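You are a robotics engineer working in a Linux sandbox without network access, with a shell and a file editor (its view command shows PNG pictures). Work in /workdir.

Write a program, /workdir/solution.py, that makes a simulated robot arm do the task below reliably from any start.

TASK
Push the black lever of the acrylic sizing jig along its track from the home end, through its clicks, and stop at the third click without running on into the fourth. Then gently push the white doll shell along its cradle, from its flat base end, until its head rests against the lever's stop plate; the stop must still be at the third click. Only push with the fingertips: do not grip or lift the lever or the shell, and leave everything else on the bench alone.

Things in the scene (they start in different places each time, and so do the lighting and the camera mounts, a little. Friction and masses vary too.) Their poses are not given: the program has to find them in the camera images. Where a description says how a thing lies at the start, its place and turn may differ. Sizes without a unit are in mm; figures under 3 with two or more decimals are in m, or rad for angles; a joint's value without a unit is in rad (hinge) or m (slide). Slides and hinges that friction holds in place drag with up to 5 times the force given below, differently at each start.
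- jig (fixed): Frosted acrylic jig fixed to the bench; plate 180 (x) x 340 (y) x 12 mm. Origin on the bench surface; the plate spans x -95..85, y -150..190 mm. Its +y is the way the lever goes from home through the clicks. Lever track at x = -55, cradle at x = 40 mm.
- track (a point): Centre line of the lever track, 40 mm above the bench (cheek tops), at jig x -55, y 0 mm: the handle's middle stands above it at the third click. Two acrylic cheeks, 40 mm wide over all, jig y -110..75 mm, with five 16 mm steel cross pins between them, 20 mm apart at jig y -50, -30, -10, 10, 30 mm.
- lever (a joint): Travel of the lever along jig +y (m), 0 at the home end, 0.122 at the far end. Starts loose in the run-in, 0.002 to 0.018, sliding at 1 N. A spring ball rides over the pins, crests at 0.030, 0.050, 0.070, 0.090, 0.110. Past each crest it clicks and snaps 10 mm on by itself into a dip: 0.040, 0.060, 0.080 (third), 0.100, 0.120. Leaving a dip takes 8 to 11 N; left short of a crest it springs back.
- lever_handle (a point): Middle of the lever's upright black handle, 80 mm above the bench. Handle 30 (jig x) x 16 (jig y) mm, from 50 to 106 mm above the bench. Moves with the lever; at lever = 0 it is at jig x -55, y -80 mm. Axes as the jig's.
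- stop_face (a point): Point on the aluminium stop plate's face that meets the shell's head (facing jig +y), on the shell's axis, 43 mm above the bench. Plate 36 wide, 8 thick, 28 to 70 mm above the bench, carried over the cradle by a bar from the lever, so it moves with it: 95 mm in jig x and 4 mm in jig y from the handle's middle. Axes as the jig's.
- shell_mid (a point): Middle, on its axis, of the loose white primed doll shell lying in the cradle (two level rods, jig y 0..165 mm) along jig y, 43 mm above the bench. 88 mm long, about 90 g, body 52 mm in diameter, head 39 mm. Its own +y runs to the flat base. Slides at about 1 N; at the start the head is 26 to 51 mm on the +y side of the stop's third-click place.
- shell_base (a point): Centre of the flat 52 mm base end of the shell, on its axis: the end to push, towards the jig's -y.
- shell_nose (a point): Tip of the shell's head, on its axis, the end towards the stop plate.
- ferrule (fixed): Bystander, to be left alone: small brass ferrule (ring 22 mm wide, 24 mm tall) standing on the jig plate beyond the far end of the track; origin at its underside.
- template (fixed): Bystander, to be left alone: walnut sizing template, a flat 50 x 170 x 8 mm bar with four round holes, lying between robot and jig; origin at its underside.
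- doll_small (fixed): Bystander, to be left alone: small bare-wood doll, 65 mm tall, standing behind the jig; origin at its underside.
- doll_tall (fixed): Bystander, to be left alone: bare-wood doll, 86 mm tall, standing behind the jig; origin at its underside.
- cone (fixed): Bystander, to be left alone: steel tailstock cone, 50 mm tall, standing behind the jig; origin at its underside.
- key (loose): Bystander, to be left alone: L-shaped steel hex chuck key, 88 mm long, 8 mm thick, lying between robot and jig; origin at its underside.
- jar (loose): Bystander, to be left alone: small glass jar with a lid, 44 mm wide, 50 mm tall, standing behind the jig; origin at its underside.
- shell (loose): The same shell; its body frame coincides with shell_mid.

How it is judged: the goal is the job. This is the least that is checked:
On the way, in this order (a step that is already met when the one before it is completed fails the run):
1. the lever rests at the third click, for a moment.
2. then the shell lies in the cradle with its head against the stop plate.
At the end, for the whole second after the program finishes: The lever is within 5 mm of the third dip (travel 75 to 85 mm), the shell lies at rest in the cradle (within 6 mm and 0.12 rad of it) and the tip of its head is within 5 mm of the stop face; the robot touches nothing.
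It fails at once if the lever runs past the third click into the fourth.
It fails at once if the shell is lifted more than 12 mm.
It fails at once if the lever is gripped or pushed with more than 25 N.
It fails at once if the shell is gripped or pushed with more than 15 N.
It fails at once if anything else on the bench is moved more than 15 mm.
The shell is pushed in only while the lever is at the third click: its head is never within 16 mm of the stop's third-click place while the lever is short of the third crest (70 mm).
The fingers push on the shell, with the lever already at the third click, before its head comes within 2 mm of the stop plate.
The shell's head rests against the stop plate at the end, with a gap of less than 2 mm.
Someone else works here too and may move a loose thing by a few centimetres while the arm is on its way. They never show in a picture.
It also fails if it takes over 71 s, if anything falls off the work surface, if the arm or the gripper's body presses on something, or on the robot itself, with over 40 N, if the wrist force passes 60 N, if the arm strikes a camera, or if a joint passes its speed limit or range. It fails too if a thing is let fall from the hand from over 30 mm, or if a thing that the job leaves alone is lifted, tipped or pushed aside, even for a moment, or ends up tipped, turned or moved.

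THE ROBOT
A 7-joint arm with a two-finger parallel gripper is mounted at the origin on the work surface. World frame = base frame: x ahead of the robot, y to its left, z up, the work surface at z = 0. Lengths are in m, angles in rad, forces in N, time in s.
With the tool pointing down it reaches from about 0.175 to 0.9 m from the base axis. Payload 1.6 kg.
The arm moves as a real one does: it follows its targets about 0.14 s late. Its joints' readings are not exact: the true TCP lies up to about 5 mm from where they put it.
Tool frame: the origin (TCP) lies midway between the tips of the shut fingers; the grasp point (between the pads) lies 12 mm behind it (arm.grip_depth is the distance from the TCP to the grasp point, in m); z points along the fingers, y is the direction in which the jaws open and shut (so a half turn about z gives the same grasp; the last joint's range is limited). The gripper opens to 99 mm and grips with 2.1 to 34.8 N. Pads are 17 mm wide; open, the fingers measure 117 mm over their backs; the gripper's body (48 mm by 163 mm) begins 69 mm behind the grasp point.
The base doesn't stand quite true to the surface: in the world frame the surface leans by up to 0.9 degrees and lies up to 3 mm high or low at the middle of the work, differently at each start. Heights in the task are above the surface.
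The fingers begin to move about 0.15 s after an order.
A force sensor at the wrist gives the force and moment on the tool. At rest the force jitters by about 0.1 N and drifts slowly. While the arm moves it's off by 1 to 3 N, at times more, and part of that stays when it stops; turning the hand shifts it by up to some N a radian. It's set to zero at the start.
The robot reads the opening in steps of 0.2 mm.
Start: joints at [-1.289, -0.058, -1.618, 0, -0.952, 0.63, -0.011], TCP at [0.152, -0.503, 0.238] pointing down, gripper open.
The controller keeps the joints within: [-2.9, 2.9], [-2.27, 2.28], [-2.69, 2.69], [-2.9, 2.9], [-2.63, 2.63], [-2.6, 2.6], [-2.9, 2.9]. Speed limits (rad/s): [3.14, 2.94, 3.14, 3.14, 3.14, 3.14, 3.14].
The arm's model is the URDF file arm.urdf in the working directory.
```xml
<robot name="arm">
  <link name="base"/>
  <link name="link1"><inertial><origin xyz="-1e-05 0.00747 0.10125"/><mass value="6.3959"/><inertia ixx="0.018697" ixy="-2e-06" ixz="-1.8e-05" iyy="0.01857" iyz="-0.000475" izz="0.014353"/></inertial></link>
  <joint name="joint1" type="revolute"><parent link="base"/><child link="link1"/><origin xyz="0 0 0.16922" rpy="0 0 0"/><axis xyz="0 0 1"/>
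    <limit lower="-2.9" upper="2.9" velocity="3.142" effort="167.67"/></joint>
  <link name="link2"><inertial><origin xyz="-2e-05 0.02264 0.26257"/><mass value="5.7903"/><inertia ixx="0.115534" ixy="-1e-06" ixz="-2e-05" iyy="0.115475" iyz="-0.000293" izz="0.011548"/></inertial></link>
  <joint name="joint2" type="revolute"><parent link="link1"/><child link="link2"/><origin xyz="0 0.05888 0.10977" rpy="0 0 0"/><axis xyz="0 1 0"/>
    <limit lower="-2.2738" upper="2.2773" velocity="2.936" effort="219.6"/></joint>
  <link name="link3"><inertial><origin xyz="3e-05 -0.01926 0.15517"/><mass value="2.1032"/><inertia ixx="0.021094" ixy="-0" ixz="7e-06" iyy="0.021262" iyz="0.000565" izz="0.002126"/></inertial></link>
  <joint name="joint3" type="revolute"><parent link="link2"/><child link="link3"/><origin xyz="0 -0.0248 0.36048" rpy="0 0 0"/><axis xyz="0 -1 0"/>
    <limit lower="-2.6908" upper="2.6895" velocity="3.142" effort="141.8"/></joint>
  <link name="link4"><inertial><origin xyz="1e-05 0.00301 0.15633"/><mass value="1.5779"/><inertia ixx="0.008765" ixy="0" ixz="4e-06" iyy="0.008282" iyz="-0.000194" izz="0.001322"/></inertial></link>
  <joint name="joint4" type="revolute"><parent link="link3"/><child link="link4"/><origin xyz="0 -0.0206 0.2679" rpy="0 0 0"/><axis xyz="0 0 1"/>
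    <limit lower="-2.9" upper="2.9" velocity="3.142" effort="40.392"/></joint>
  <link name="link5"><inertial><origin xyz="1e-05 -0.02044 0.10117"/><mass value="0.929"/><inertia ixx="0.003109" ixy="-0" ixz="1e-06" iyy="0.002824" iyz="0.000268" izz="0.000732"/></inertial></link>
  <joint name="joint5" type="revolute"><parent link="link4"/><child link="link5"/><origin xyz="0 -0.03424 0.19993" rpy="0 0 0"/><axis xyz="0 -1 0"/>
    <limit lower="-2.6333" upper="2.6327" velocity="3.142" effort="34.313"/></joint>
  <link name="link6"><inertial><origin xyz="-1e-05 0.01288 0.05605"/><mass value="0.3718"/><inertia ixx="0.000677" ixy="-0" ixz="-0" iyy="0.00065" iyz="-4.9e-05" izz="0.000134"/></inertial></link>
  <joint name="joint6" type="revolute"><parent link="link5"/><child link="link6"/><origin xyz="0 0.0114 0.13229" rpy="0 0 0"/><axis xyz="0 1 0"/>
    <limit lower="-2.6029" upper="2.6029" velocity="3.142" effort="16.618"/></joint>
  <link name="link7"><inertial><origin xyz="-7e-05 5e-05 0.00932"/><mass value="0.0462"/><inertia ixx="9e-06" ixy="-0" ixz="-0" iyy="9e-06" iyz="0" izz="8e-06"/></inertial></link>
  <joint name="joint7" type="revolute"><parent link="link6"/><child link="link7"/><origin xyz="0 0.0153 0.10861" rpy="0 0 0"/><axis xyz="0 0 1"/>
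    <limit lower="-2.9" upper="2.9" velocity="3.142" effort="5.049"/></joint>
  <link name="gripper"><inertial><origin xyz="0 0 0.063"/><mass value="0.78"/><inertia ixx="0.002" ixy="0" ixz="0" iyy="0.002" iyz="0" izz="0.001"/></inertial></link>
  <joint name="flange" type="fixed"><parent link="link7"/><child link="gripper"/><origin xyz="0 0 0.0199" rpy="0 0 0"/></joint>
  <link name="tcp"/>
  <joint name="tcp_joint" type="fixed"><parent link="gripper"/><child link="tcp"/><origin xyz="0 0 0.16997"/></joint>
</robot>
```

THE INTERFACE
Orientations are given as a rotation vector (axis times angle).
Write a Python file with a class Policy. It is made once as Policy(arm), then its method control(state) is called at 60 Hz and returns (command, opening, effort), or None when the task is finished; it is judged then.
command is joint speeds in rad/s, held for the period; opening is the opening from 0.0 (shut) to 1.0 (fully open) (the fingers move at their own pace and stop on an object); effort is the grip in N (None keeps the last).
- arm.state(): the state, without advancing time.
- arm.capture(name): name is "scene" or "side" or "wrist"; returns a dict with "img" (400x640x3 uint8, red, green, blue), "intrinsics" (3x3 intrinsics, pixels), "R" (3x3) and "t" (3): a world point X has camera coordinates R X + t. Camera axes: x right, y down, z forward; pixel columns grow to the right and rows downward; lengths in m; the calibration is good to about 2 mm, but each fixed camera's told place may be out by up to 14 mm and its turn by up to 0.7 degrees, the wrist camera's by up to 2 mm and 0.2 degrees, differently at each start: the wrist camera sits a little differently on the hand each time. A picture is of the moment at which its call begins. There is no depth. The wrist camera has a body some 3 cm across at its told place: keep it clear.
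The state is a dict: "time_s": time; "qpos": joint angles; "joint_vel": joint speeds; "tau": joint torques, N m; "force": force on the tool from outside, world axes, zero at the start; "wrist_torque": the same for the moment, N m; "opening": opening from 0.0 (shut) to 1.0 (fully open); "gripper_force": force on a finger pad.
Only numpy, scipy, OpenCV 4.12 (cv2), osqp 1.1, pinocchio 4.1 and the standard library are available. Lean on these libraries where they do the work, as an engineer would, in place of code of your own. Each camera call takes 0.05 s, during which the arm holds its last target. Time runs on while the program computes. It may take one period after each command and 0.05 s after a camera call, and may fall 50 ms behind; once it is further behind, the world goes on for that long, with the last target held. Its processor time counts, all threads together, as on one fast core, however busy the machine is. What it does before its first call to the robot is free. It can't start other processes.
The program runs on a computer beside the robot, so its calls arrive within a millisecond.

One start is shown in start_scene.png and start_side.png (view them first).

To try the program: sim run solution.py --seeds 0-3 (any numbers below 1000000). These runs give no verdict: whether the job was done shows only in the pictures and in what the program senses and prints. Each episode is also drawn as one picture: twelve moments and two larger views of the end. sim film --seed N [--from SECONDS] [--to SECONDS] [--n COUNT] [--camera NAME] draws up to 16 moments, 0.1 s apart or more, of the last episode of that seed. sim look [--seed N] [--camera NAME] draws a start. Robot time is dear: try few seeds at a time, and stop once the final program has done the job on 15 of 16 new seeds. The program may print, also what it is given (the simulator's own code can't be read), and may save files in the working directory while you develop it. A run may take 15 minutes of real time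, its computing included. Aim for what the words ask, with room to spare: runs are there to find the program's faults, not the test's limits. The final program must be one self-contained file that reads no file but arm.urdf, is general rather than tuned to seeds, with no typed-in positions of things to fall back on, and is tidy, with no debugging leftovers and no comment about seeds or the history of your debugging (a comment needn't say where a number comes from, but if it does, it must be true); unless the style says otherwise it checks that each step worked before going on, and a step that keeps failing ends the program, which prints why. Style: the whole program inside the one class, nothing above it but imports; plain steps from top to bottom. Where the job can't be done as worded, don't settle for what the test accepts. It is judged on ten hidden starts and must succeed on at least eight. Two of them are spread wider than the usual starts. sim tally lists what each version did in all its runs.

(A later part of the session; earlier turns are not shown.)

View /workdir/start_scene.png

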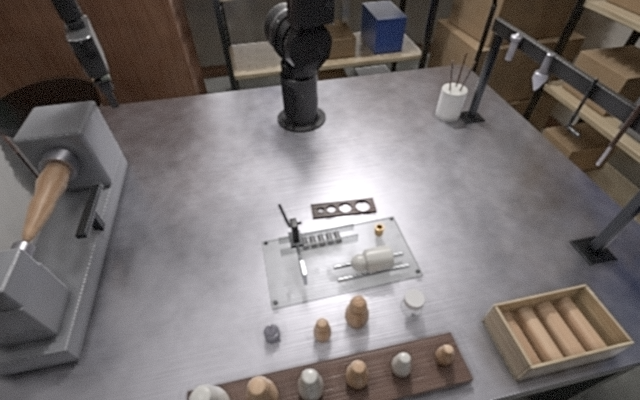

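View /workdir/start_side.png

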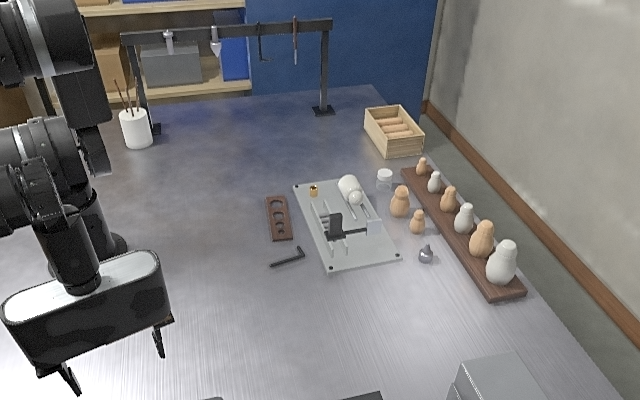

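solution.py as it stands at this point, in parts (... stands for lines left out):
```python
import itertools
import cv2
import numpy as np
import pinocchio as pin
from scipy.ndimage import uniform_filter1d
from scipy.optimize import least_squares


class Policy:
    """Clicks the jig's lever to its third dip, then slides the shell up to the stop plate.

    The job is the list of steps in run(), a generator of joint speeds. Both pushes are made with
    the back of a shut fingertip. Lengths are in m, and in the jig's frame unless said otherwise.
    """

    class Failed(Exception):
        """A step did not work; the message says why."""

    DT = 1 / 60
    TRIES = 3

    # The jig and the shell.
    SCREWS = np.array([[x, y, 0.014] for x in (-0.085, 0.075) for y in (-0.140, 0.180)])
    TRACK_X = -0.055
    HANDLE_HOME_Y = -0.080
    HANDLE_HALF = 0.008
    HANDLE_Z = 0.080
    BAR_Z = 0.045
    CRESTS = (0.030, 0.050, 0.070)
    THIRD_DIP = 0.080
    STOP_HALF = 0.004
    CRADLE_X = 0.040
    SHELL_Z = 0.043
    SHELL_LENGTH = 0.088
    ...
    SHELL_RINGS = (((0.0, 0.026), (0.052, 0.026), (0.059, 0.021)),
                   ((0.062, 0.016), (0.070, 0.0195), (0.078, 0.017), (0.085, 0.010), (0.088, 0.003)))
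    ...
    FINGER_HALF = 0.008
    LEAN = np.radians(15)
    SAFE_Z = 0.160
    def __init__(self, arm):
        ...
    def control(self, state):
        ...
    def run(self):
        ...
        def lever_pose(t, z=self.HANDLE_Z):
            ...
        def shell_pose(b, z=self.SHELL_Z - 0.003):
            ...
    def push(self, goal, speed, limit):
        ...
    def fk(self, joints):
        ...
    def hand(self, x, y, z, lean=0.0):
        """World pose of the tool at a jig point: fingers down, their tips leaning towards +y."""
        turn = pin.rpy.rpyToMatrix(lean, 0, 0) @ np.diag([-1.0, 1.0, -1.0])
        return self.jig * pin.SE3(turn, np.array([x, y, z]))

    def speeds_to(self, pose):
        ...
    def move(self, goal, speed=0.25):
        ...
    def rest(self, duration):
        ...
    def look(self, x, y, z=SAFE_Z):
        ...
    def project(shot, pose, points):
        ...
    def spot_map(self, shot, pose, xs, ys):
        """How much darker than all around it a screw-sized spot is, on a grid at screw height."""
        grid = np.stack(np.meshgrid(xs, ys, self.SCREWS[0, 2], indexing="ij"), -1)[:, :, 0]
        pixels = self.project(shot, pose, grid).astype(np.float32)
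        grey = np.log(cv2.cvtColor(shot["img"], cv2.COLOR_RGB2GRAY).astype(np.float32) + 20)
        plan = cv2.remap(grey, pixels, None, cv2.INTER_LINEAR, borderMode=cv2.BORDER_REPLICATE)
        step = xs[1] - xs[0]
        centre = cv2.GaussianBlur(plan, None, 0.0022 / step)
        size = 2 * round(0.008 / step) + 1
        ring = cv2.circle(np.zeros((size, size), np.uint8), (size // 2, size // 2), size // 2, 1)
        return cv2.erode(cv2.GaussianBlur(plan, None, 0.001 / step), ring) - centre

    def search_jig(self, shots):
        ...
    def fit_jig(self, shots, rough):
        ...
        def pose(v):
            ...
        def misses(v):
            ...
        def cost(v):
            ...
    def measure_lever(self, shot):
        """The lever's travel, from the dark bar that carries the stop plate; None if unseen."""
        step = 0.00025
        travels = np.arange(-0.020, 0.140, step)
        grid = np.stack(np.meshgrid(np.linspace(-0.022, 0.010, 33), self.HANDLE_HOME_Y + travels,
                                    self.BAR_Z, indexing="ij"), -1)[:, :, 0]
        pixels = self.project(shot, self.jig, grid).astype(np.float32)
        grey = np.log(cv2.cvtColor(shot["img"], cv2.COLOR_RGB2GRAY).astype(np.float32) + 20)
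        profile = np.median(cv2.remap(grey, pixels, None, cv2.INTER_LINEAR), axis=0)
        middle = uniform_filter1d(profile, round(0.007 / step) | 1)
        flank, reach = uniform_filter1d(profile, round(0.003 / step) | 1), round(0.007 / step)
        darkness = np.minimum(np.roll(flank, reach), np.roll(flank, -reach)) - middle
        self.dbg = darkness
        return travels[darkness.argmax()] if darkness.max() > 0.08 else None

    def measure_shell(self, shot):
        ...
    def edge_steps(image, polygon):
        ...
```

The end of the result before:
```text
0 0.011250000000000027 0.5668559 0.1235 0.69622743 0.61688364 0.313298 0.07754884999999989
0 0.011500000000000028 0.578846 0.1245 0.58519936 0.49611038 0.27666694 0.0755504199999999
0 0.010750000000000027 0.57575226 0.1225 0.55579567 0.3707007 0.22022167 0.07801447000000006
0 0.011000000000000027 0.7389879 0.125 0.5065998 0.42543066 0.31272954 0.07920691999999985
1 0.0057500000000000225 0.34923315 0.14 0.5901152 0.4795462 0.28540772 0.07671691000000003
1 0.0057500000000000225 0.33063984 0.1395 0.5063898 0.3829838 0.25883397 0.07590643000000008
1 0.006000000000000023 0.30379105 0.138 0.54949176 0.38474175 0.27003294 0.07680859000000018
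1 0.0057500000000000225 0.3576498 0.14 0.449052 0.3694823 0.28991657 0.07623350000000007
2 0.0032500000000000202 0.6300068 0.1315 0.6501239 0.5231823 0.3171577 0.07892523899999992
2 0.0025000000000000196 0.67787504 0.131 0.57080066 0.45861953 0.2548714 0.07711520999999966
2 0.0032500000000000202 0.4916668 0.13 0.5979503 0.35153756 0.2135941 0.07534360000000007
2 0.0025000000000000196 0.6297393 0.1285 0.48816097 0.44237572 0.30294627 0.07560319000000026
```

```bash
cd /workdir; cat solution.py wrap.txt > dev.py; sim run dev.py --seeds 1-2
```

```text
seed 1: ran (30.65 s, 0.17 s of it while the program computed)
  peaks (forces smoothed over 0.04 s; joint_speed as a share of its limit): {'wrist_N': 12.96, 'joint_speed': 0.35}
  printed:
    [ 0.5756 -0.0055  0.001 ] [-0.0029  0.0012  0.3649]
    lever 0.006000000000000023 shell 0.13800000000000007
    lever 0.07950000000000008 shell 0.13800000000000007
    lever 0.07925000000000008 shell 0.09150000000000003
    data/r_3e4822.pkl
seed 2: ran (29.49 s, 0.12 s of it while the program computed)
  peaks (forces smoothed over 0.04 s; joint_speed as a share of its limit): {'wrist_N': 14.89, 'joint_speed': 0.38}
  printed:
    [0.5227 0.0281 0.0015] [ 0.0078 -0.0005 -0.2366]
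    lever 0.010750000000000027 shell 0.12300000000000005
    lever 0.07975000000000008 shell 0.12300000000000005
    lever 0.07950000000000008 shell 0.09200000000000003
    data/r_f389c6.pkl
seed 1 drawn, picture: /workdir/pics/film_6_1.png
seed 2 drawn, picture: /workdir/pics/film_6_2.png
2 run
```

```bash
cd /workdir; cat > f.py <<'E'
import pickle,cv2,numpy as np,sys,pinocchio as pin
from solution import Policy
P=Policy(None)
rows=[]
for n in sys.argv[1:]:
    sh,log,J=pickle.load(open(f'data/r_{n}.pkl','rb')); J=pin.SE3(J)
    row=[]
    for mark,x0 in (('lever',-0.115),('shell',0.085)):
        im=np.full((400,900,3),255,np.uint8)
        L=[l for l in log if l[2]==mark]
        if L:
          z=L[0][0]['force']; sg=-1 if mark=='lever' else 1
          fs=20 if mark=='lever' else 40
          for f in range(-2,18): cv2.line(im,(0,340-f*fs),(900,340-f*fs),(220,220,220) if f%5 else (120,120,120))
          for i in range(0,900,80): cv2.line(im,(i,0),(i,400),(200,200,200)); cv2.putText(im,'%.0f'%(x0*1000+i/8+(96 if mark=='lever' else -8)),(i,395),0,0.4,(0,0,0))
          for col,key in (((0,0,255),0),((255,0,0),1)):
            pts=[((J.actInv(P.fk(l[1] if key else l[0]['qpos']).translation)[1]-x0)*8000,340-fs*sg*(l[0]['force']-z)@J.rotation[:,1]) for l in L]
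            cv2.polylines(im,[np.int32(pts)],False,col)
        row.append(im)
    rows.append(np.hstack(row))
cv2.imwrite('pics/f.png',np.vstack(rows))
E
python3 f.py 3e4822 f389c6
```

View /workdir/pics/f.png

View /workdir/pics/film_6_1.png

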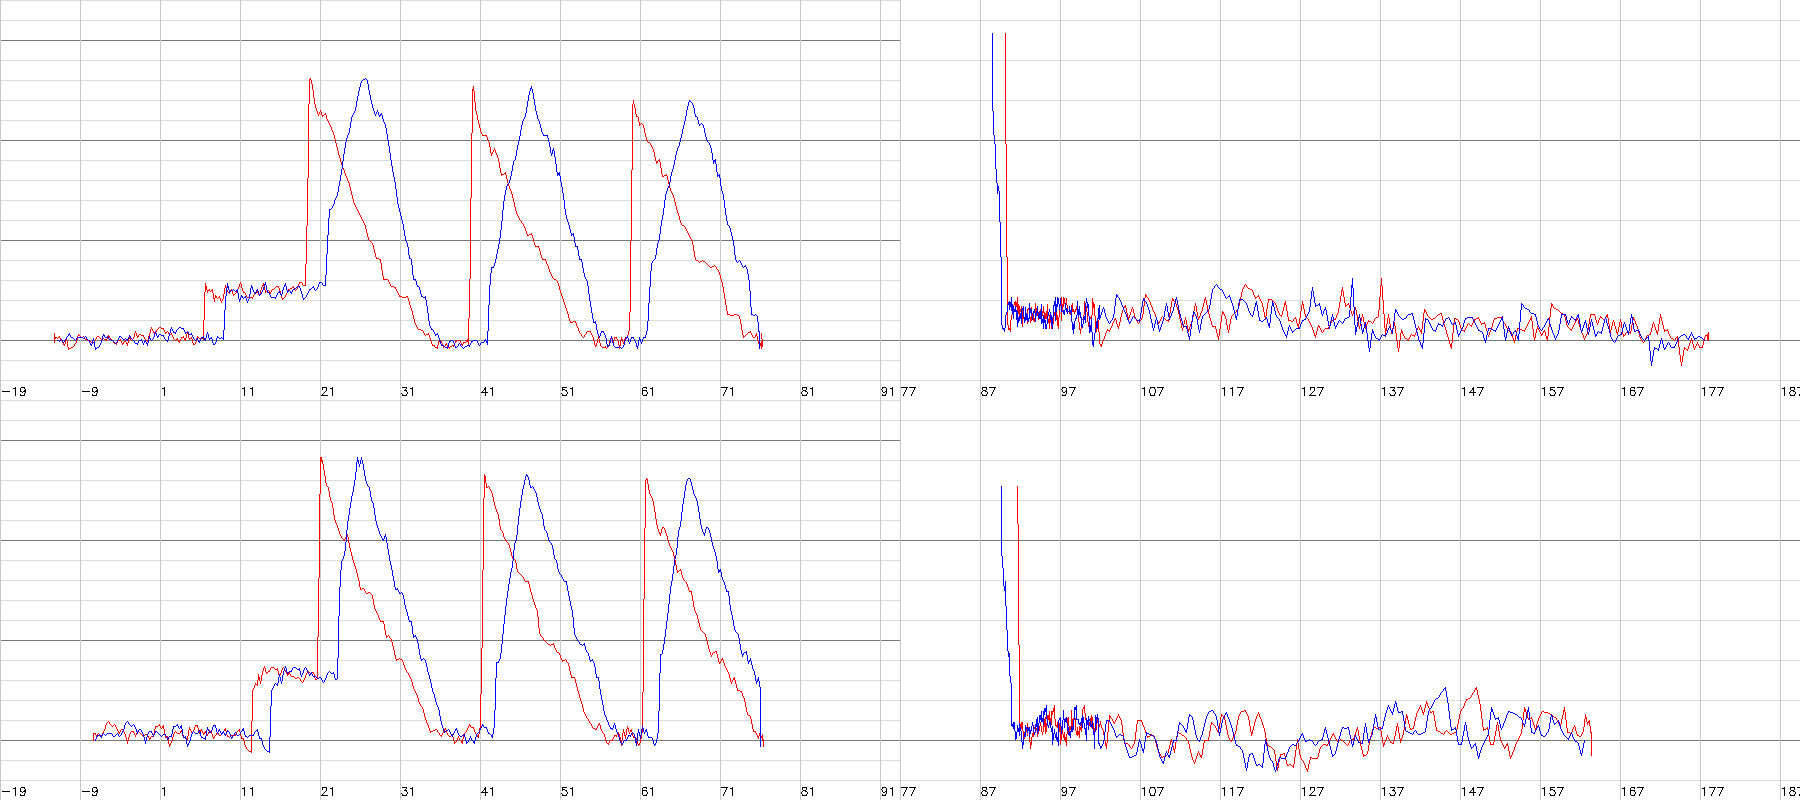

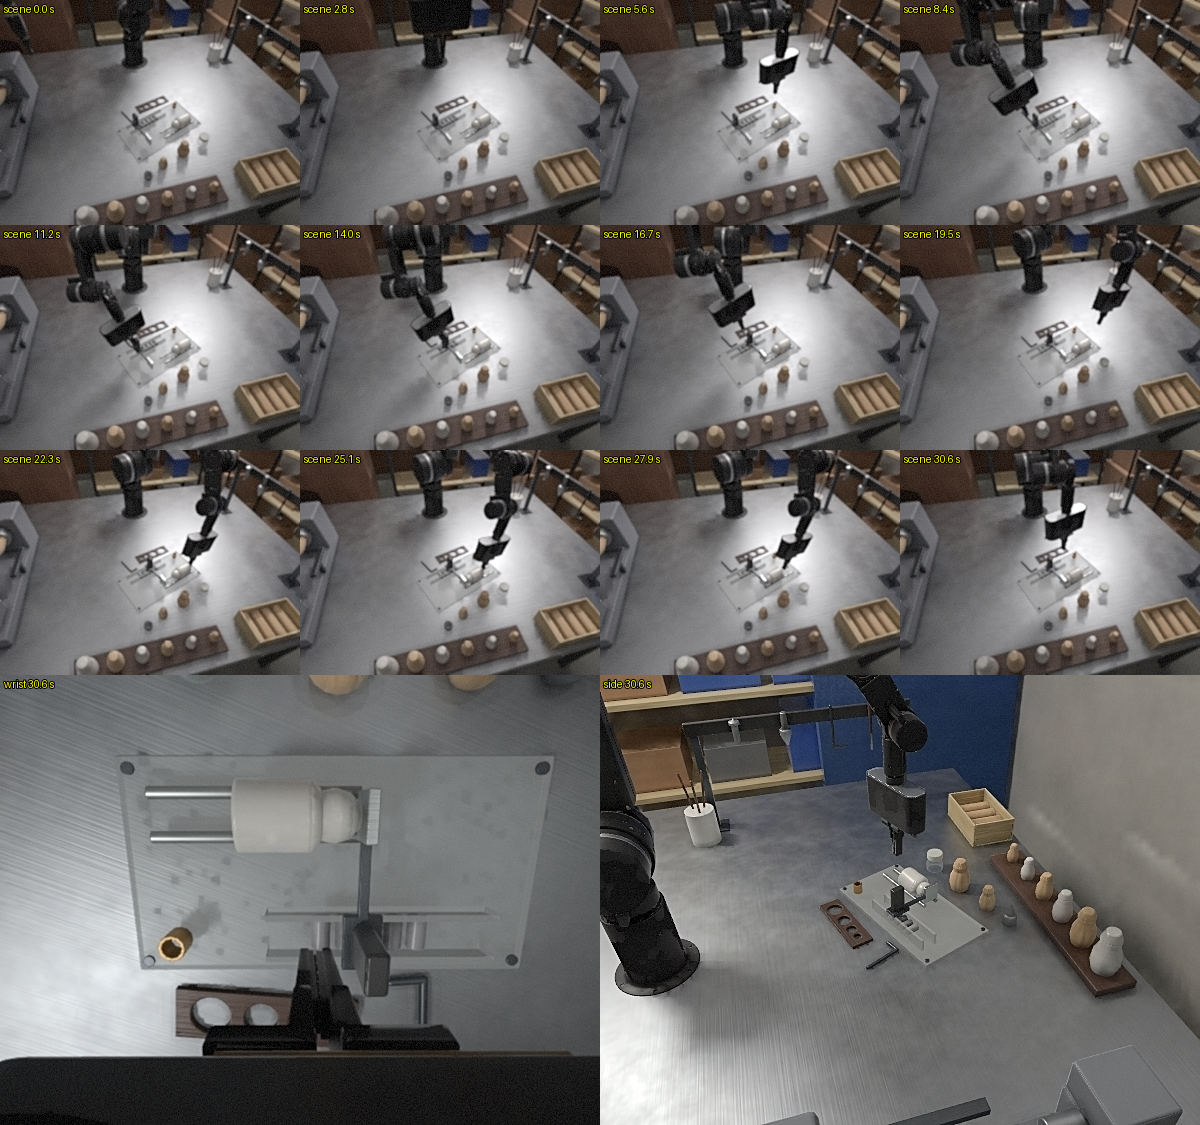

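```bash
cd /workdir; cat > solution.py <<'E'
import itertools

import cv2
import numpy as np
import pinocchio as pin
from scipy.ndimage import uniform_filter1d
from scipy.optimize import least_squares


class Policy:
    """Clicks the jig's lever to its third dip, then slides the shell up to the stop plate.

    The job is the list of steps in run(), a generator of joint speeds. Everything is located with
    the wrist camera, and both pushes are made with the back of a shut fingertip. Lengths are in m,
    in the jig's frame unless said otherwise; forces are in N.
    """

    class Failed(Exception):
        """A step did not work; the message says why."""

    DT = 1 / 60
    TRIES = 3
    DEADLINE = 69.0

    # The jig and its lever.
    SCREWS = np.array([[x, y, 0.014] for x in (-0.085, 0.075) for y in (-0.140, 0.180)])
    TRACK_X = -0.055
    HANDLE_HOME_Y = -0.080
    HANDLE_HALF = 0.008
    HANDLE_Z = 0.080
    BAR_Z = 0.045
    BAR_WIDTH = 0.007
    STOP_HALF = 0.004
    THIRD_CREST = 0.070
    THIRD_DIP = 0.080

    # The cradle and the shell, whose body and head are rings of (distance from the base, radius).
    CRADLE_X = 0.040
    CRADLE_END = 0.165
    SHELL_Z = 0.043
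    SHELL_LENGTH = 0.088
    SHELL_BODY = ((0.0, 0.026), (0.052, 0.026), (0.059, 0.021))
    SHELL_HEAD = ((0.062, 0.016), (0.070, 0.0195), (0.078, 0.017), (0.085, 0.010), (0.088, 0.003))

    # The hand. It leans while it pushes, so that only the fingertip touches.
    FINGER_HALF = 0.008
    LEAN = np.radians(15)
    CLEAR_Z = 0.135

    def __init__(self, arm):
        cv2.setNumThreads(1)
        self.arm = arm
        self.model = pin.buildModelFromUrdf("arm.urdf")
        self.data = self.model.createData()
        self.tcp = self.model.getFrameId("tcp")
        self.state = None
        self.target = None
        self.force_zero = np.zeros(3)
        self.jig = None
        self.steps = self.run()

    def control(self, state):
        self.state = state
        if self.target is None:
            self.target = np.array(state["qpos"], float)
        try:
            if state["time_s"] > self.DEADLINE:
                raise self.Failed("out of time")
            speeds = next(self.steps, None)
        except self.Failed as why:
            print(f"Stopped: {why}.")
            return None
        if speeds is None:
            return None
        self.target += speeds * self.DT
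        return speeds, 0.0, 15.0

    # ------------------------------------------------------------------ the job

    def run(self):
        # 1. Rise clear of the things around the start.
        start = self.fk(self.target)
        yield from self.move(pin.SE3(start.rotation, start.translation + [0, 0.03, 0.12]))

        # 2. Find the jig, and the lever and the shell on it.
        yield from self.find_jig()
        travel, base = yield from self.inspect()
        print(f"Lever at {travel * 1000:.1f} mm, shell's base at {base * 1000:.1f} mm.")

        # 3. Push the lever until it is seen at the third click.
        for _ in range(self.TRIES):
            yield from self.push_lever(travel)
            travel, base = yield from self.inspect()
            print(f"Lever at {travel * 1000:.1f} mm, shell's base at {base * 1000:.1f} mm.")
            if travel > self.THIRD_DIP - 0.0035:
                break
        self.check_third_click(travel)

        # 4. Push the shell until its head is both felt and seen to be against the stop plate.
        for _ in range(self.TRIES):
            felt = yield from self.push_shell(base, travel)
            travel, base = yield from self.inspect()
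            self.check_third_click(travel)
            gap = base - self.seated_base(travel)
            print(f"Lever at {travel * 1000:.1f} mm, gap {gap * 1000:.1f} mm, stop felt: {felt}.")
            if felt and gap < 0.002:
                print("Done.")
                return
        raise self.Failed("the shell's head is not against the stop plate")

    def find_jig(self):
        """Searches the bench from high up, then fits the jig's pose from close by."""
        overview = []
        for places in (((0.55, -0.06), (0.65, 0.08)),
                       ((0.48, 0.16), (0.66, -0.14)),
                       ((0.44, -0.12), (0.60, 0.22))):
            self.jig = pin.SE3.Identity()
            for x, y in places:
                overview.append((yield from self.look(x, y, 0.36)))
            self.jig = self.fit_jig(overview, self.search_jig(overview))
            if self.jig is None:
                continue
            close = []
            for y in (0.10, 0.02, -0.06):
                close.append((yield from self.look(-0.02, y, 0.16)))
            self.jig = self.fit_jig(close, self.jig)
            if self.jig is not None:
                return
        raise self.Failed("the jig was not found")

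    def inspect(self):
        """The lever's travel and the y of the shell's base, from two pictures above the jig."""
        for x, z in ((-0.02, 0.16), (0.01, 0.19), (-0.04, 0.20)):
            shots = []
            for y in (0.0, 0.10):
                shots.append((yield from self.look(x, y, z)))
            travel, base = self.measure_lever(shots), self.measure_shell(shots)
            if travel is not None and base is not None:
                return travel, base
        raise self.Failed("the lever was not seen" if travel is None else "the shell was not seen")

    def push_lever(self, travel):
        """Comes down behind the handle, pushes it over the third crest and leaves."""
        def finger(at, z=self.HANDLE_Z):
            y = self.HANDLE_HOME_Y + at - self.HANDLE_HALF - self.FINGER_HALF
            return self.hand(self.TRACK_X, y, z, self.LEAN)

        behind = travel - 0.018
        yield from self.move(finger(behind, self.CLEAR_Z))
        yield from self.tare()
        blocked = yield from self.move(finger(behind), 0.06, limit=7.0)
        if not blocked:
            yield from self.tare()
            blocked = yield from self.move(finger(self.THIRD_CREST + 0.004), 0.012, limit=19.0)
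        if not blocked:
            # Friction can cut the snap short, so follow the lever in, too lightly to leave the dip.
            yield from self.move(finger(self.THIRD_DIP - 0.001), 0.008, limit=7.0)
        yield from self.withdraw(-0.012)

    def push_shell(self, base, travel):
        """Comes down behind the shell, slides it in and leaves. True if the stop was felt."""
        def finger(at, z=self.SHELL_Z - 0.003):
            return self.hand(self.CRADLE_X, at + self.FINGER_HALF, z, -self.LEAN)

        # Someone may shift the shell after it was seen, so come down well behind it.
        behind = max(base + 0.040, self.CRADLE_END + 0.015)
        seated = self.seated_base(travel)
        felt = False
        yield from self.move(finger(behind, self.CLEAR_Z))
        yield from self.tare()
        blocked = yield from self.move(finger(behind), 0.06, limit=7.0)
        if not blocked:
            yield from self.tare()
            blocked = yield from self.move(finger(seated + 0.007), 0.022, limit=6.0)
        if not blocked:
            yield from self.tare()
            yield from self.move(finger(seated - 0.006), 0.003, limit=2.0)
            force = yield from self.settled_force()
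            felt = bool((force - self.force_zero) @ self.jig.rotation[:, 1] > 1.2)
        yield from self.withdraw(0.012)
        return felt

    def seated_base(self, travel):
        """The y of the shell's base when its head is on the stop plate."""
        return self.HANDLE_HOME_Y + travel + self.STOP_HALF + self.SHELL_LENGTH

    def check_third_click(self, travel):
        if abs(travel - self.THIRD_DIP) > 0.005:
            raise self.Failed(f"the lever is at {travel * 1000:.1f} mm, not at the third click")

    # ------------------------------------------------------------------ motion

    def fk(self, joints):
        pin.framesForwardKinematics(self.model, self.data, joints)
        return self.data.oMf[self.tcp].copy()

    def hand(self, x, y, z, lean=0.0):
        """World pose of the tool at a jig point: fingers down, their tips leaning towards +y."""
        turn = pin.rpy.rpyToMatrix(lean, 0, 0) @ np.diag([-1.0, 1.0, -1.0])
        return self.jig * pin.SE3(turn, np.array([x, y, z]))

    def speeds_to(self, pose):
        """Joint speeds that take the arm's target to a nearby pose, with the forearm untwisted."""
        now = self.fk(self.target)
        error = np.r_[pose.translation - now.translation, pin.log3(pose.rotation @ now.rotation.T)]
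        jacobian = pin.computeFrameJacobian(self.model, self.data, self.target, self.tcp,
                                            pin.LOCAL_WORLD_ALIGNED)
        inverse = np.linalg.pinv(jacobian, rcond=1e-3)
        untwist = np.zeros(7)
        untwist[3] = -self.target[3]
        speeds = inverse @ error / self.DT + (np.eye(7) - inverse @ jacobian) @ untwist
        return speeds / max(1.0, np.abs(speeds).max() / 2.0)

    def move(self, goal, speed=0.3, limit=None):
        """Moves the tool straight to a pose. True if a force over `limit` stopped it first."""
        start = self.fk(self.target)
        way = goal.translation - start.translation
        length = np.linalg.norm(way)
        turn = pin.log3(goal.rotation @ start.rotation.T)
        cruise = max(0.2, length / speed, np.linalg.norm(turn) / 0.7)
        pace = np.convolve(np.ones(round(cruise / self.DT)), np.hanning(round(0.4 / self.DT)))
        against = []
        for share in np.cumsum(pace) / pace.sum():
            yield self.speeds_to(pin.SE3(pin.exp3(share * turn) @ start.rotation,
                                         start.translation + share * way))
            if limit is not None:
                against.append((self.force_zero - self.state["force"]) @ way / length)
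                if min(against[-2:]) > limit:
                    return True
        return False

    def withdraw(self, back):
        """Backs the finger off by `back` along the jig's y, then lifts it clear."""
        pose = self.jig.actInv(self.fk(self.target))
        x, y, _ = pose.translation
        yield from self.move(self.jig * pin.SE3(pose.rotation, np.array([x, y + back, _])), 0.03)
        yield from self.move(self.jig * pin.SE3(pose.rotation, np.array([x, y + back, self.CLEAR_Z])))

    def settled_force(self):
        """Waits for the arm to come to rest and gives the mean wrist force."""
        forces = []
        for _ in range(round(0.4 / self.DT)):
            yield np.zeros(7)
            forces.append(self.state["force"])
        return np.mean(forces[-6:], axis=0)

    def tare(self):
        self.force_zero = yield from self.settled_force()

    def look(self, x, y, z):
        """Wrist picture taken with the tool at rest at a point."""
        yield from self.move(self.hand(x, y, z))
        for _ in range(round(0.35 / self.DT)):
            yield np.zeros(7)
        return self.arm.capture("wrist")

    # ------------------------------------------------------------------ vision

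    @staticmethod
    def project(shot, frame, points):
        """Pixels of points given in a frame."""
        world = points @ frame.rotation.T + frame.translation
        rays = (world @ np.transpose(shot["R"]) + shot["t"]) @ np.transpose(shot["intrinsics"])
        return rays[..., :2] / rays[..., 2:]

    def plan_view(self, shot, frame, xs, ys, z):
        """The picture's log brightness on a level grid in a frame: rows along x, columns along y."""
        grid = np.stack(np.meshgrid(xs, ys, z, indexing="ij"), -1)[:, :, 0]
        pixels = self.project(shot, frame, grid).astype(np.float32)
        grey = np.log(cv2.cvtColor(shot["img"], cv2.COLOR_RGB2GRAY).astype(np.float32) + 20)
        return cv2.remap(grey, pixels, None, cv2.INTER_LINEAR, borderMode=cv2.BORDER_REPLICATE)

    def spot_map(self, shot, frame, xs, ys):
        """How much darker than all around it a screw-sized spot is, on a grid at screw height."""
        plan = self.plan_view(shot, frame, xs, ys, self.SCREWS[0, 2])
        step = xs[1] - xs[0]
        radius = round(0.008 / step)
        ring = cv2.circle(np.zeros((2 * radius + 1,) * 2, np.uint8), (radius, radius), radius, 1)
        around = cv2.erode(cv2.GaussianBlur(plan, None, 0.001 / step), ring)
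        return around - cv2.GaussianBlur(plan, None, 0.0022 / step)

    def search_jig(self, shots):
        """Rough jig pose: where four dark spots form the rectangle of the plate's corner screws.

        Of the two poses that fit a rectangle, the jig's is the one with +x away from the robot.
        """
        step = 0.002
        xs, ys = np.arange(0.15, 1.0, step), np.arange(-0.5, 0.5, step)
        spots = np.max([self.spot_map(s, pin.SE3.Identity(), xs, ys) for s in shots], axis=0)
        spots = cv2.dilate(np.clip(spots, 0, 0.2), np.ones((3, 3)))
        best_score, best_pose = -1.0, None
        for yaw in np.radians(np.arange(-80, 81)):
            turn = pin.rpy.rpyToMatrix(0, 0, yaw)
            shifts = np.round(self.SCREWS @ turn.T / step).astype(int)
            score = sum(np.roll(spots, (-i, -j), (0, 1)) for i, j, _ in shifts)
            i, j = np.unravel_index(score.argmax(), score.shape)
            if score[i, j] > best_score:
                best_score, best_pose = score[i, j], pin.SE3(turn, np.array([xs[i], ys[j], 0]))
        return best_pose

    def fit_jig(self, shots, rough):
        """Jig pose fitted to the screws seen near a rough pose; None if they do not bear it out."""
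        window = np.arange(-48, 49) * 0.0005
        inner = slice(24, -24)
        seen = []
        for shot, (k, screw) in itertools.product(shots, enumerate(self.SCREWS)):
            spots = self.spot_map(shot, rough, screw[0] + window, screw[1] + window)[inner, inner]
            if spots.max() > 0.08:
                weights = np.clip(spots - 0.5 * spots.max(), 0, None)
                shift = np.array([window[inner] @ weights.sum(1), window[inner] @ weights.sum(0), 0])
                seen.append((shot, k, self.project(shot, rough, screw + shift / weights.sum())))
        if len({k for _, k, _ in seen}) < 3:
            return None

        def pose(v):
            return pin.SE3(pin.rpy.rpyToMatrix(*v[3:]), v[:3].copy())

        def misses(v):
            return np.array([self.project(s, pose(v), self.SCREWS[k]) - uv for s, k, uv in seen])

        def cost(v):
            # The last terms hold the jig loosely to a level bench at z = 0.
            return np.r_[misses(v).ravel(), v[2] / 0.01, v[3:5] / 0.015]

        start = np.r_[rough.translation, pin.rpy.matrixToRpy(rough.rotation)]
        fit = least_squares(cost, start, loss="soft_l1", x_scale=0.01).x
        good = np.linalg.norm(misses(fit), axis=1) < 3.0
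        if len({k for (_, k, _), ok in zip(seen, good) if ok}) < 3 or good.mean() < 0.7:
            return None
        return pose(fit)

    def measure_lever(self, shots):
        """The lever's travel, from the dark bar that carries the stop plate; None if unseen."""
        step = 0.00025
        travels = np.arange(-0.020, 0.140, step)
        xs, ys = np.linspace(-0.022, 0.010, 33), self.HANDLE_HOME_Y + travels
        profile = np.mean([np.median(self.plan_view(s, self.jig, xs, ys, self.BAR_Z), axis=0)
                           for s in shots], axis=0)
        width = round(self.BAR_WIDTH / step)
        flank = uniform_filter1d(profile, width // 2 | 1)
        darkness = (np.minimum(np.roll(flank, width), np.roll(flank, -width))
                    - uniform_filter1d(profile, width | 1))
        return travels[darkness.argmax()] if darkness.max() > 0.08 else None

    def measure_shell(self, shots):
        """The y of the shell's base, from its outline slid along the cradle; None if unseen."""
        bases = np.arange(0.060, 0.200, 0.0005)
        angles = np.linspace(0, 2 * np.pi, 40, endpoint=False)
        scores = np.zeros(len(bases))
        for shot, rings in itertools.product(shots, (self.SHELL_BODY, self.SHELL_HEAD)):
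            image = cv2.GaussianBlur(np.log(shot["img"].astype(np.float32) + 20), None, 0.8)
            solid = np.array([[self.CRADLE_X + r * np.cos(a), -along, self.SHELL_Z + r * np.sin(a)]
                              for along, r in rings for a in angles])
            for i, base in enumerate(bases):
                pixels = self.project(shot, self.jig, solid + [0, base, 0]).astype(np.float32)
                scores[i] += self.edge_strength(image, cv2.convexHull(pixels)[:, 0])
        return bases[scores.argmax()] if scores.max() > 1.3 * np.median(scores) else None

    @staticmethod
    def edge_strength(image, polygon):
        """Mean colour step across a polygon's outline, capped so that no one edge decides alone."""
        closed = np.vstack([polygon, polygon[:1]])
        arc = np.r_[0, np.cumsum(np.linalg.norm(np.diff(closed, axis=0), axis=1))]
        even = np.linspace(0, arc[-1], 100, endpoint=False)
        points = np.c_[np.interp(even, arc, closed[:, 0]), np.interp(even, arc, closed[:, 1])]
        normals = (np.roll(points, -1, 0) - np.roll(points, 1, 0))[:, ::-1] * [1, -1]
        normals *= 1.5 / np.linalg.norm(normals, axis=1, keepdims=True)
        pairs = np.stack([points + normals, points - normals]).astype(np.float32)
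        one, other = cv2.remap(image, pairs, None, cv2.INTER_LINEAR, borderMode=cv2.BORDER_REPLICATE)
        return np.tanh(np.linalg.norm(one - other, axis=1) / 0.25).mean()
E
python3 - <<'E'
s=open('/workdir/solution.py').read()
s=s.replace('''        x, y, _ = pose.translation
        yield from self.move(self.jig * pin.SE3(pose.rotation, np.array([x, y + back, _])), 0.03)
        yield from self.move(self.jig * pin.SE3(pose.rotation, np.array([x, y + back, self.CLEAR_Z])))
''','''        x, y, z = pose.translation
        for point, speed in (([x, y + back, z], 0.03), ([x, y + back, self.CLEAR_Z], 0.2)):
            yield from self.move(self.jig * pin.SE3(pose.rotation, np.array(point)), speed)
''')
open('/workdir/solution.py','w').write(s)
w=open('/workdir/wrap.txt').read()
w+='''    def move(s, goal, speed=0.3, limit=None):
        s.mark={0.012:'lever',0.008:'lever',0.022:'shell',0.003:'shell'}.get(speed)
        i=len(s._log)
        r=yield from super().move(goal,speed,limit)
        if limit:
            ax=-s.jig.rotation[:,2] if speed==0.06 else s.jig.rotation[:,1]
            f=np.array([(l[0]['force']-s.force_zero)@ax for l in s._log[i:]])
            print(f"  move v={speed} lim={limit} blocked={r} max|f|={abs(f).max():.1f} end",s.jig.actInv(s.fk(s.state['qpos']).translation)*1000)
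        return r
    def withdraw(s, back):
        print('  force at withdraw',s.jig.rotation.T@(s.state['force']-s.force_zero))
        yield from super().withdraw(back)
    def find_jig(s):
        yield from super().find_jig()
        print('  jig',s.jig.translation,np.degrees(pin.rpy.matrixToRpy(s.jig.rotation)),len(s._a.shots))
'''
w=w.replace("s.p.jig.homogeneous.copy()","s.p.jig.homogeneous.copy()").replace("s._log,s.jig.homogeneous","s._log,None if s.jig is None else s.jig.homogeneous")
open('/workdir/wrap.txt','w').write(w)
E
cat solution.py wrap.txt > dev.py; sim run dev.py --seeds 3-8
```

```text
seed 3: ran (43.13 s, 0.33 s of it while the program computed)
  peaks (forces smoothed over 0.04 s; joint_speed as a share of its limit): {'wrist_N': 13.56, 'joint_speed': 0.3}
  printed:
      jig [ 0.5725 -0.0003  0.0015] [ 0.0777 -0.7548  6.2038] 5
    Lever at 3.0 mm, shell's base at 130.5 mm.
      move v=0.06 lim=7.0 blocked=False max|f|=0.9 end [ -54.9688 -111.247    80.8487]
      move v=0.012 lim=19.0 blocked=False max|f|=13.6 end [-54.51   -22.3664  80.3798]
      move v=0.008 lim=7.0 blocked=False max|f|=1.9 end [-54.5133 -17.3069  80.3847]
      force at withdraw [-0.114  -0.2854  0.2214]
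    Lever at 79.8 mm, shell's base at 130.5 mm.
      move v=0.06 lim=7.0 blocked=False max|f|=1.7 end [ 40.1146 188.0305  40.7878]
      move v=0.022 lim=6.0 blocked=False max|f|=1.2 end [ 40.5429 107.1289  40.4209]
      move v=0.003 lim=2.0 blocked=True max|f|=2.2 end [40.6478 99.6425 40.3869]
      force at withdraw [-0.6631  4.3771  0.7395]
    Lever at 80.0 mm, gap -0.0 mm, stop felt: True.
    Done.
    data/r_3213be.pkl
seed 4: ran (42.85 s, 0.32 s of it while the program computed)
  peaks (forces smoothed over 0.04 s; joint_speed as a share of its limit): {'wrist_N': 15.01, 'joint_speed': 0.36}
  printed:
      jig [0.5125 0.0187 0.0031] [ -0.1243   0.2143 -13.8267] 5
    Lever at 11.5 mm, shell's base at 138.5 mm.
      move v=0.06 lim=7.0 blocked=False max|f|=0.9 end [ -54.92   -102.7055   80.894 ]
      move v=0.012 lim=19.0 blocked=False max|f|=13.6 end [-54.7086 -21.9819  80.191 ]
      move v=0.008 lim=7.0 blocked=False max|f|=1.3 end [-54.4453 -17.0274  80.4285]
      force at withdraw [ 0.1648  0.4571 -0.0205]
    Lever at 80.3 mm, shell's base at 138.5 mm.
      move v=0.06 lim=7.0 blocked=False max|f|=1.0 end [ 40.1039 188.0696  40.7963]
      move v=0.022 lim=6.0 blocked=False max|f|=1.1 end [ 40.4823 107.8139  40.4395]
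      move v=0.003 lim=2.0 blocked=True max|f|=2.3 end [40.6599 99.186  40.4093]
      force at withdraw [-1.323   5.0391 -0.3666]
    Lever at 80.3 mm, gap 0.2 mm, stop felt: True.
    Done.
    data/r_d6f28d.pkl
seed 5: ran (58.03 s, 0.42 s of it while the program computed)
  peaks (forces smoothed over 0.04 s; joint_speed as a share of its limit): {'wrist_N': 12.77, 'joint_speed': 0.31}
  printed:
      jig [ 0.6212  0.013  -0.0004] [ 0.3007 -1.2215 -5.8221] 5
    Lever at 1.0 mm, shell's base at 129.5 mm.
      move v=0.06 lim=7.0 blocked=False max|f|=1.0 end [ -54.9179 -113.2525   80.8215]
      move v=0.012 lim=19.0 blocked=False max|f|=12.1 end [-54.5416 -21.6156  80.3427]
      move v=0.008 lim=7.0 blocked=False max|f|=0.8 end [-54.4698 -17.1656  80.3871]
      force at withdraw [0.0515 0.3891 0.2431]
    Lever at 78.5 mm, shell's base at 129.0 mm.
      move v=0.06 lim=7.0 blocked=False max|f|=1.3 end [ 40.1067 188.0357  40.7539]
      move v=0.022 lim=6.0 blocked=False max|f|=1.1 end [ 40.5063 105.9587  40.4587]
      move v=0.003 lim=2.0 blocked=True max|f|=2.2 end [40.7295 99.4569 40.4024]
      force at withdraw [-0.7719  4.7179 -0.3964]
    Lever at 78.5 mm, gap 2.5 mm, stop felt: True.
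      move v=0.06 lim=7.0 blocked=False max|f|=0.9 end [ 40.099  188.0357  40.7481]
      move v=0.022 lim=6.0 blocked=False max|f|=1.1 end [ 40.5103 105.9643  40.459 ]
      move v=0.003 lim=2.0 blocked=True max|f|=2.1 end [40.5934 99.4769 40.4011]
      force at withdraw [-0.9436  4.2888  0.5127]
    Lever at 78.5 mm, gap 2.0 mm, stop felt: True.
    Done.
    data/r_25d63f.pkl
seed 6: ran (41.78 s, 0.33 s of it while the program computed)
  peaks (forces smoothed over 0.04 s; joint_speed as a share of its limit): {'wrist_N': 12.9, 'joint_speed': 0.31}
  printed:
      jig [ 0.5225 -0.1043  0.0056] [-0.0134  0.3481 -2.1103] 5
    Lever at 17.3 mm, shell's base at 135.0 mm.
      move v=0.06 lim=7.0 blocked=False max|f|=1.0 end [-55.3353 -96.8009  80.5191]
      move v=0.012 lim=19.0 blocked=False max|f|=12.3 end [-54.9009 -21.7041  80.0322]
      move v=0.008 lim=7.0 blocked=False max|f|=0.5 end [-54.9215 -17.2092  80.0232]
      force at withdraw [0.1243 0.1512 0.134 ]
    Lever at 79.8 mm, shell's base at 134.5 mm.
      move v=0.06 lim=7.0 blocked=False max|f|=1.2 end [ 39.6946 187.949   40.4548]
      move v=0.022 lim=6.0 blocked=False max|f|=1.4 end [ 40.1011 107.0526  40.0493]
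      move v=0.003 lim=2.0 blocked=True max|f|=2.2 end [ 40.2495 100.1444  40.026 ]
      force at withdraw [-0.8598  4.7538  0.4228]
    Lever at 79.8 mm, gap -0.3 mm, stop felt: True.
    Done.
    data/r_2fcde7.pkl
seed 7: ran (43.33 s, 0.25 s of it while the program computed)
  peaks (forces smoothed over 0.04 s; joint_speed as a share of its limit): {'wrist_N': 13.37, 'joint_speed': 0.37}
  printed:
      jig [0.5627 0.1266 0.0062] [ 0.762  -0.3939 -8.0155] 5
    Lever at 6.3 mm, shell's base at 118.0 mm.
      move v=0.06 lim=7.0 blocked=False max|f|=0.9 end [ -54.8922 -107.8734   80.8728]
      move v=0.012 lim=19.0 blocked=False max|f|=13.6 end [-54.4885 -21.6694  80.301 ]
      move v=0.008 lim=7.0 blocked=False max|f|=0.5 end [-54.5405 -17.03    80.3977]
      force at withdraw [ 0.0705 -0.222  -0.0198]
    Lever at 79.5 mm, shell's base at 118.0 mm.
      move v=0.06 lim=7.0 blocked=False max|f|=1.2 end [ 40.0966 188.0711  40.7718]
      move v=0.022 lim=6.0 blocked=False max|f|=1.0 end [ 40.4529 107.0642  40.4782]
      move v=0.003 lim=2.0 blocked=True max|f|=2.3 end [40.6312 98.373  40.4332]
      force at withdraw [-0.6386  4.8488 -0.4303]
    Lever at 79.8 mm, gap -0.3 mm, stop felt: True.
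    Done.
    data/r_0a7eb6.pkl
seed 8: ran (42.44 s, 0.31 s of it while the program computed)
  peaks (forces smoothed over 0.04 s; joint_speed as a share of its limit): {'wrist_N': 13.02, 'joint_speed': 0.29}
  printed:
      jig [0.543  0.1181 0.0018] [-0.0994  0.0354 14.3489] 5
    Lever at 15.5 mm, shell's base at 129.0 mm.
      move v=0.06 lim=7.0 blocked=False max|f|=1.2 end [-54.9566 -98.7977  80.864 ]
      move v=0.012 lim=19.0 blocked=False max|f|=13.1 end [-54.5416 -21.6656  80.3801]
      move v=0.008 lim=7.0 blocked=False max|f|=1.0 end [-54.4999 -17.3268  80.3873]
      force at withdraw [-0.1496 -0.5492 -0.1649]
    Lever at 80.3 mm, shell's base at 129.0 mm.
      move v=0.06 lim=7.0 blocked=False max|f|=1.4 end [ 40.1064 188.0815  40.7932]
      move v=0.022 lim=6.0 blocked=False max|f|=1.1 end [ 40.5346 107.68    40.4338]
      move v=0.003 lim=2.0 blocked=True max|f|=2.4 end [40.6826 99.469  40.3779]
      force at withdraw [-0.5386  4.6152  0.3684]
    Lever at 80.3 mm, gap 0.2 mm, stop felt: True.
    Done.
    data/r_45c88d.pkl
seed 3 drawn, picture: /workdir/pics/film_12_3.png
seed 4 drawn, picture: /workdir/pics/film_12_4.png
seed 5 drawn, picture: /workdir/pics/film_12_5.png
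seed 6 drawn, picture: /workdir/pics/film_12_6.png
seed 7 drawn, picture: /workdir/pics/film_12_7.png
seed 8 drawn, picture: /workdir/pics/film_12_8.png
6 run
```

```bash
cd /workdir; cat > e.py <<'E'
import pickle,cv2,numpy as np,sys,pinocchio as pin
from solution import Policy
P=Policy(None)
rows=[]
for n in sys.argv[1:]:
    sh,log,J=pickle.load(open(f'data/r_{n}.pkl','rb')); P.jig=J=pin.SE3(J)
    row=[]
    for c in sh[-2:]:
        l,b=P.measure_lever([c]),P.measure_shell([c]); print(n,l,b)
        xs=np.arange(-0.03,0.08,0.00025); ys=np.arange(-0.03,0.13,0.00025)
        g=np.stack(np.meshgrid(xs,ys,0.044,indexing='ij'),-1)[:,:,0]
        im=cv2.remap(c['img'],P.project(c,J,g).astype(np.float32),None,cv2.INTER_CUBIC)[:,:,::-1].copy()
        for y in (l-0.08,l-0.076,b,b-0.088): im[::6,int(round((y+0.03)/0.00025))]=(0,0,255)
        row.append(im)
    rows.append(np.hstack(row))
cv2.imwrite('pics/r.png',np.vstack(rows))
E
python3 e.py 25d63f 3213be d6f28d
```

View /workdir/pics/r.png

```text
25d63f 0.07875000000000008 0.09300000000000003
25d63f 0.07825000000000008 0.09250000000000003
3213be 0.07975000000000008 0.09300000000000003
3213be 0.07975000000000008 0.09150000000000003
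d6f28d 0.08000000000000008 0.09150000000000003
d6f28d 0.08000000000000008 0.09300000000000003
```

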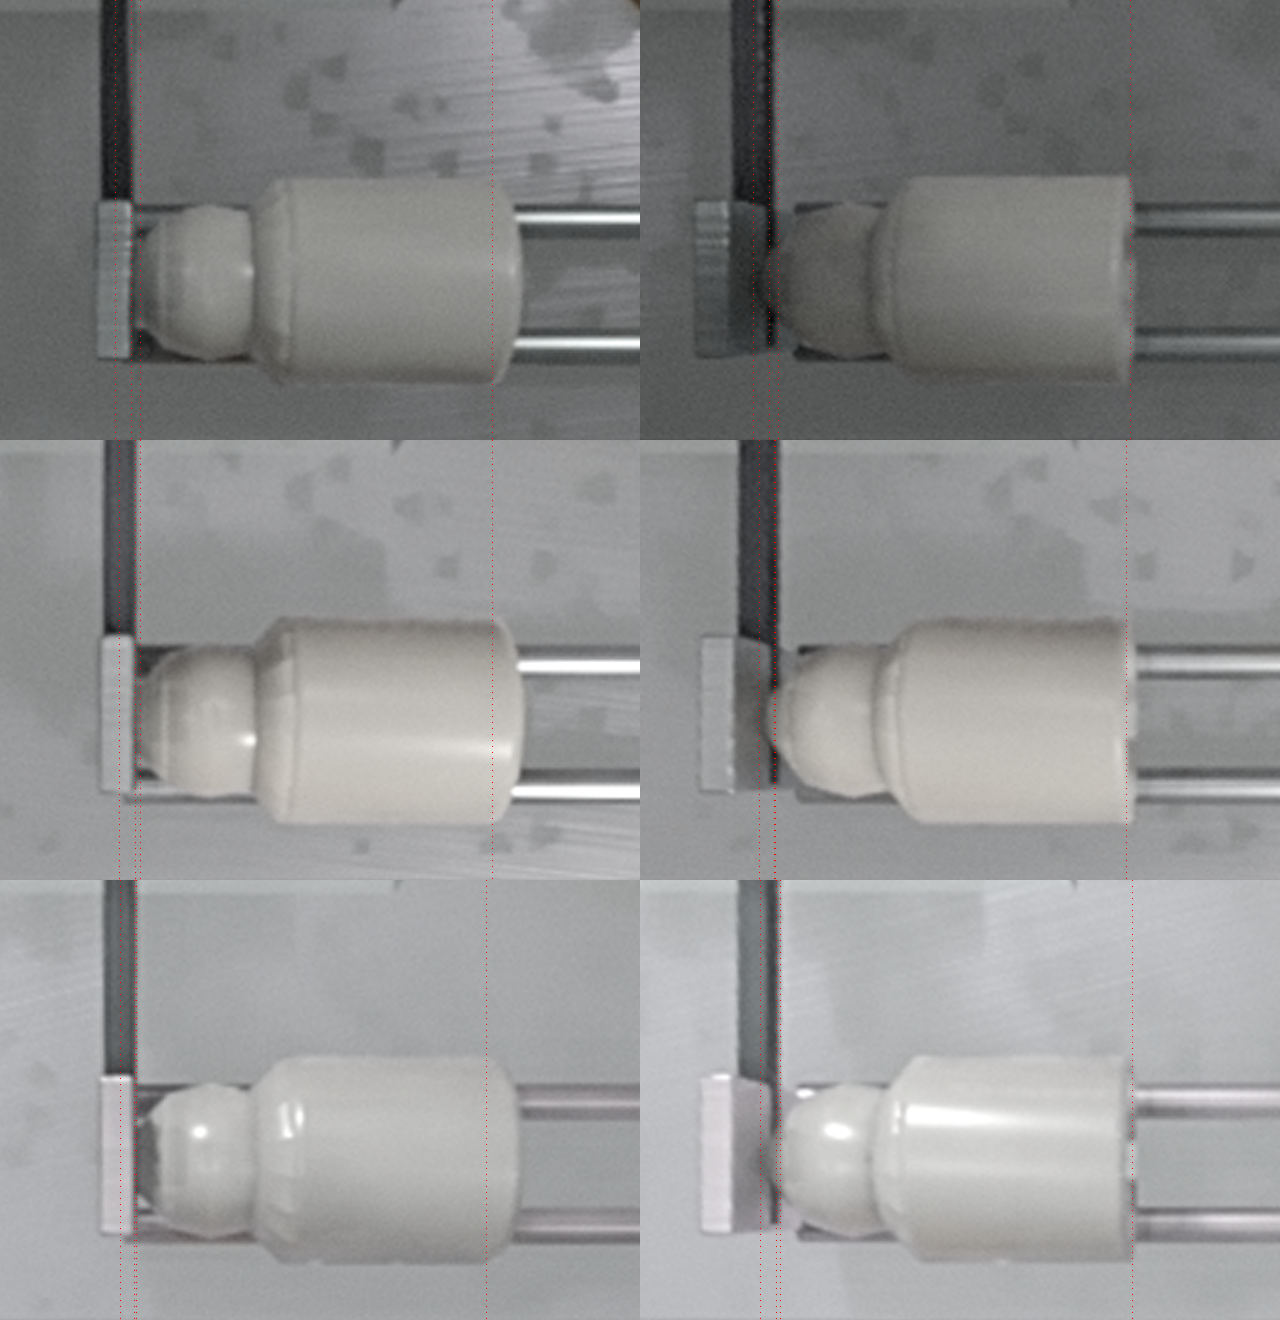

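```bash
cd /workdir; cat > o.py <<'E'
import pickle,cv2,numpy as np,glob,pinocchio as pin
from solution import Policy
np.set_printoptions(precision=1,suppress=True,linewidth=170)
P=Policy(None)
D=[]
for f in sorted(glob.glob('data/r_*.pkl')):
    sh,log,J=pickle.load(open(f,'rb'))
    if len(sh)>8: D.append((pin.SE3(J),sh[-2:]))
for e,h,r in [(0,0,0),(0.001,0,0),(0.001,0.001,0),(0.0015,0.0015,0),(0.001,0.002,0),(0.002,0.001,0),(0.001,0.001,-0.0005)]:
    P.SHELL_BODY=((-e,0.026+r),(0.052,0.026+r),(0.059,0.021))
    P.SHELL_HEAD=((0.062,0.016),(0.070+h,0.0195),(0.078+h,0.017),(0.085+h,0.010),(0.088+h,0.003))
    g=[];g2=[]
    for J,s in D:
        P.jig=J
        g+=[P.measure_shell([c])-P.seated_base(P.measure_lever([c])) for c in s]
        g2+=[P.measure_shell(s)-P.seated_base(P.measure_lever(s))]
    print(e,h,r,np.array(g)*1e3,np.std(g).round(5),np.array(g2)*1e3)
E
python3 o.py
```

```text
0 0 0 [ 1.2 -1.   2.2  2.2 -0.   1.   1.2 -0.3 -0.5  0.5 -0.5  1. ] 0.00103 [-0.3  2.  -0.3 -0.   0.2  0.2]
0.001 0 0 [-0.3 -1.   0.7  0.7 -0.  -0.5  1.7 -0.3 -0.5  0.5 -1.5  0.5] 0.00084 [-0.3  1.  -0.3 -0.5 -0.8 -0.8]
0.001 0.001 0 [ 0.2 -0.5  1.2  0.7  0.5  1.   0.2 -0.3 -0.   1.  -0.   1. ] 0.00054 [-0.3  1.5  0.2 -0.  -0.8  0.2]
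0.0015 0.0015 0 [-0.8 -0.   1.7  1.2  1.   1.   1.7  0.2 -0.5  2.   0.5  1.5] 0.00087 [ 0.2  2.   0.7 -0.  -0.8  0.2]
0.001 0.002 0 [ 0.2  0.5  1.7  2.2  1.   1.   1.7  0.2 -0.   2.5  0.5  1.5] 0.0008 [ 0.7  2.   1.2 -0.   0.2  0.7]
0.002 0.001 0 [-1.3 -0.5  1.7  0.7  0.5 -0.5  1.2 -0.3 -0.5  2.  -0.   2. ] 0.00106 [-0.3  2.   0.2 -0.5 -1.3  0.2]
0.001 0.001 -0.0005 [ 0.7 -0.5  1.2  0.7  0.5  1.   0.7 -0.3 -0.   1.  -0.   1. ] 0.00054 [ 0.2  1.5  0.2 -0.  -0.8  0.2]
```

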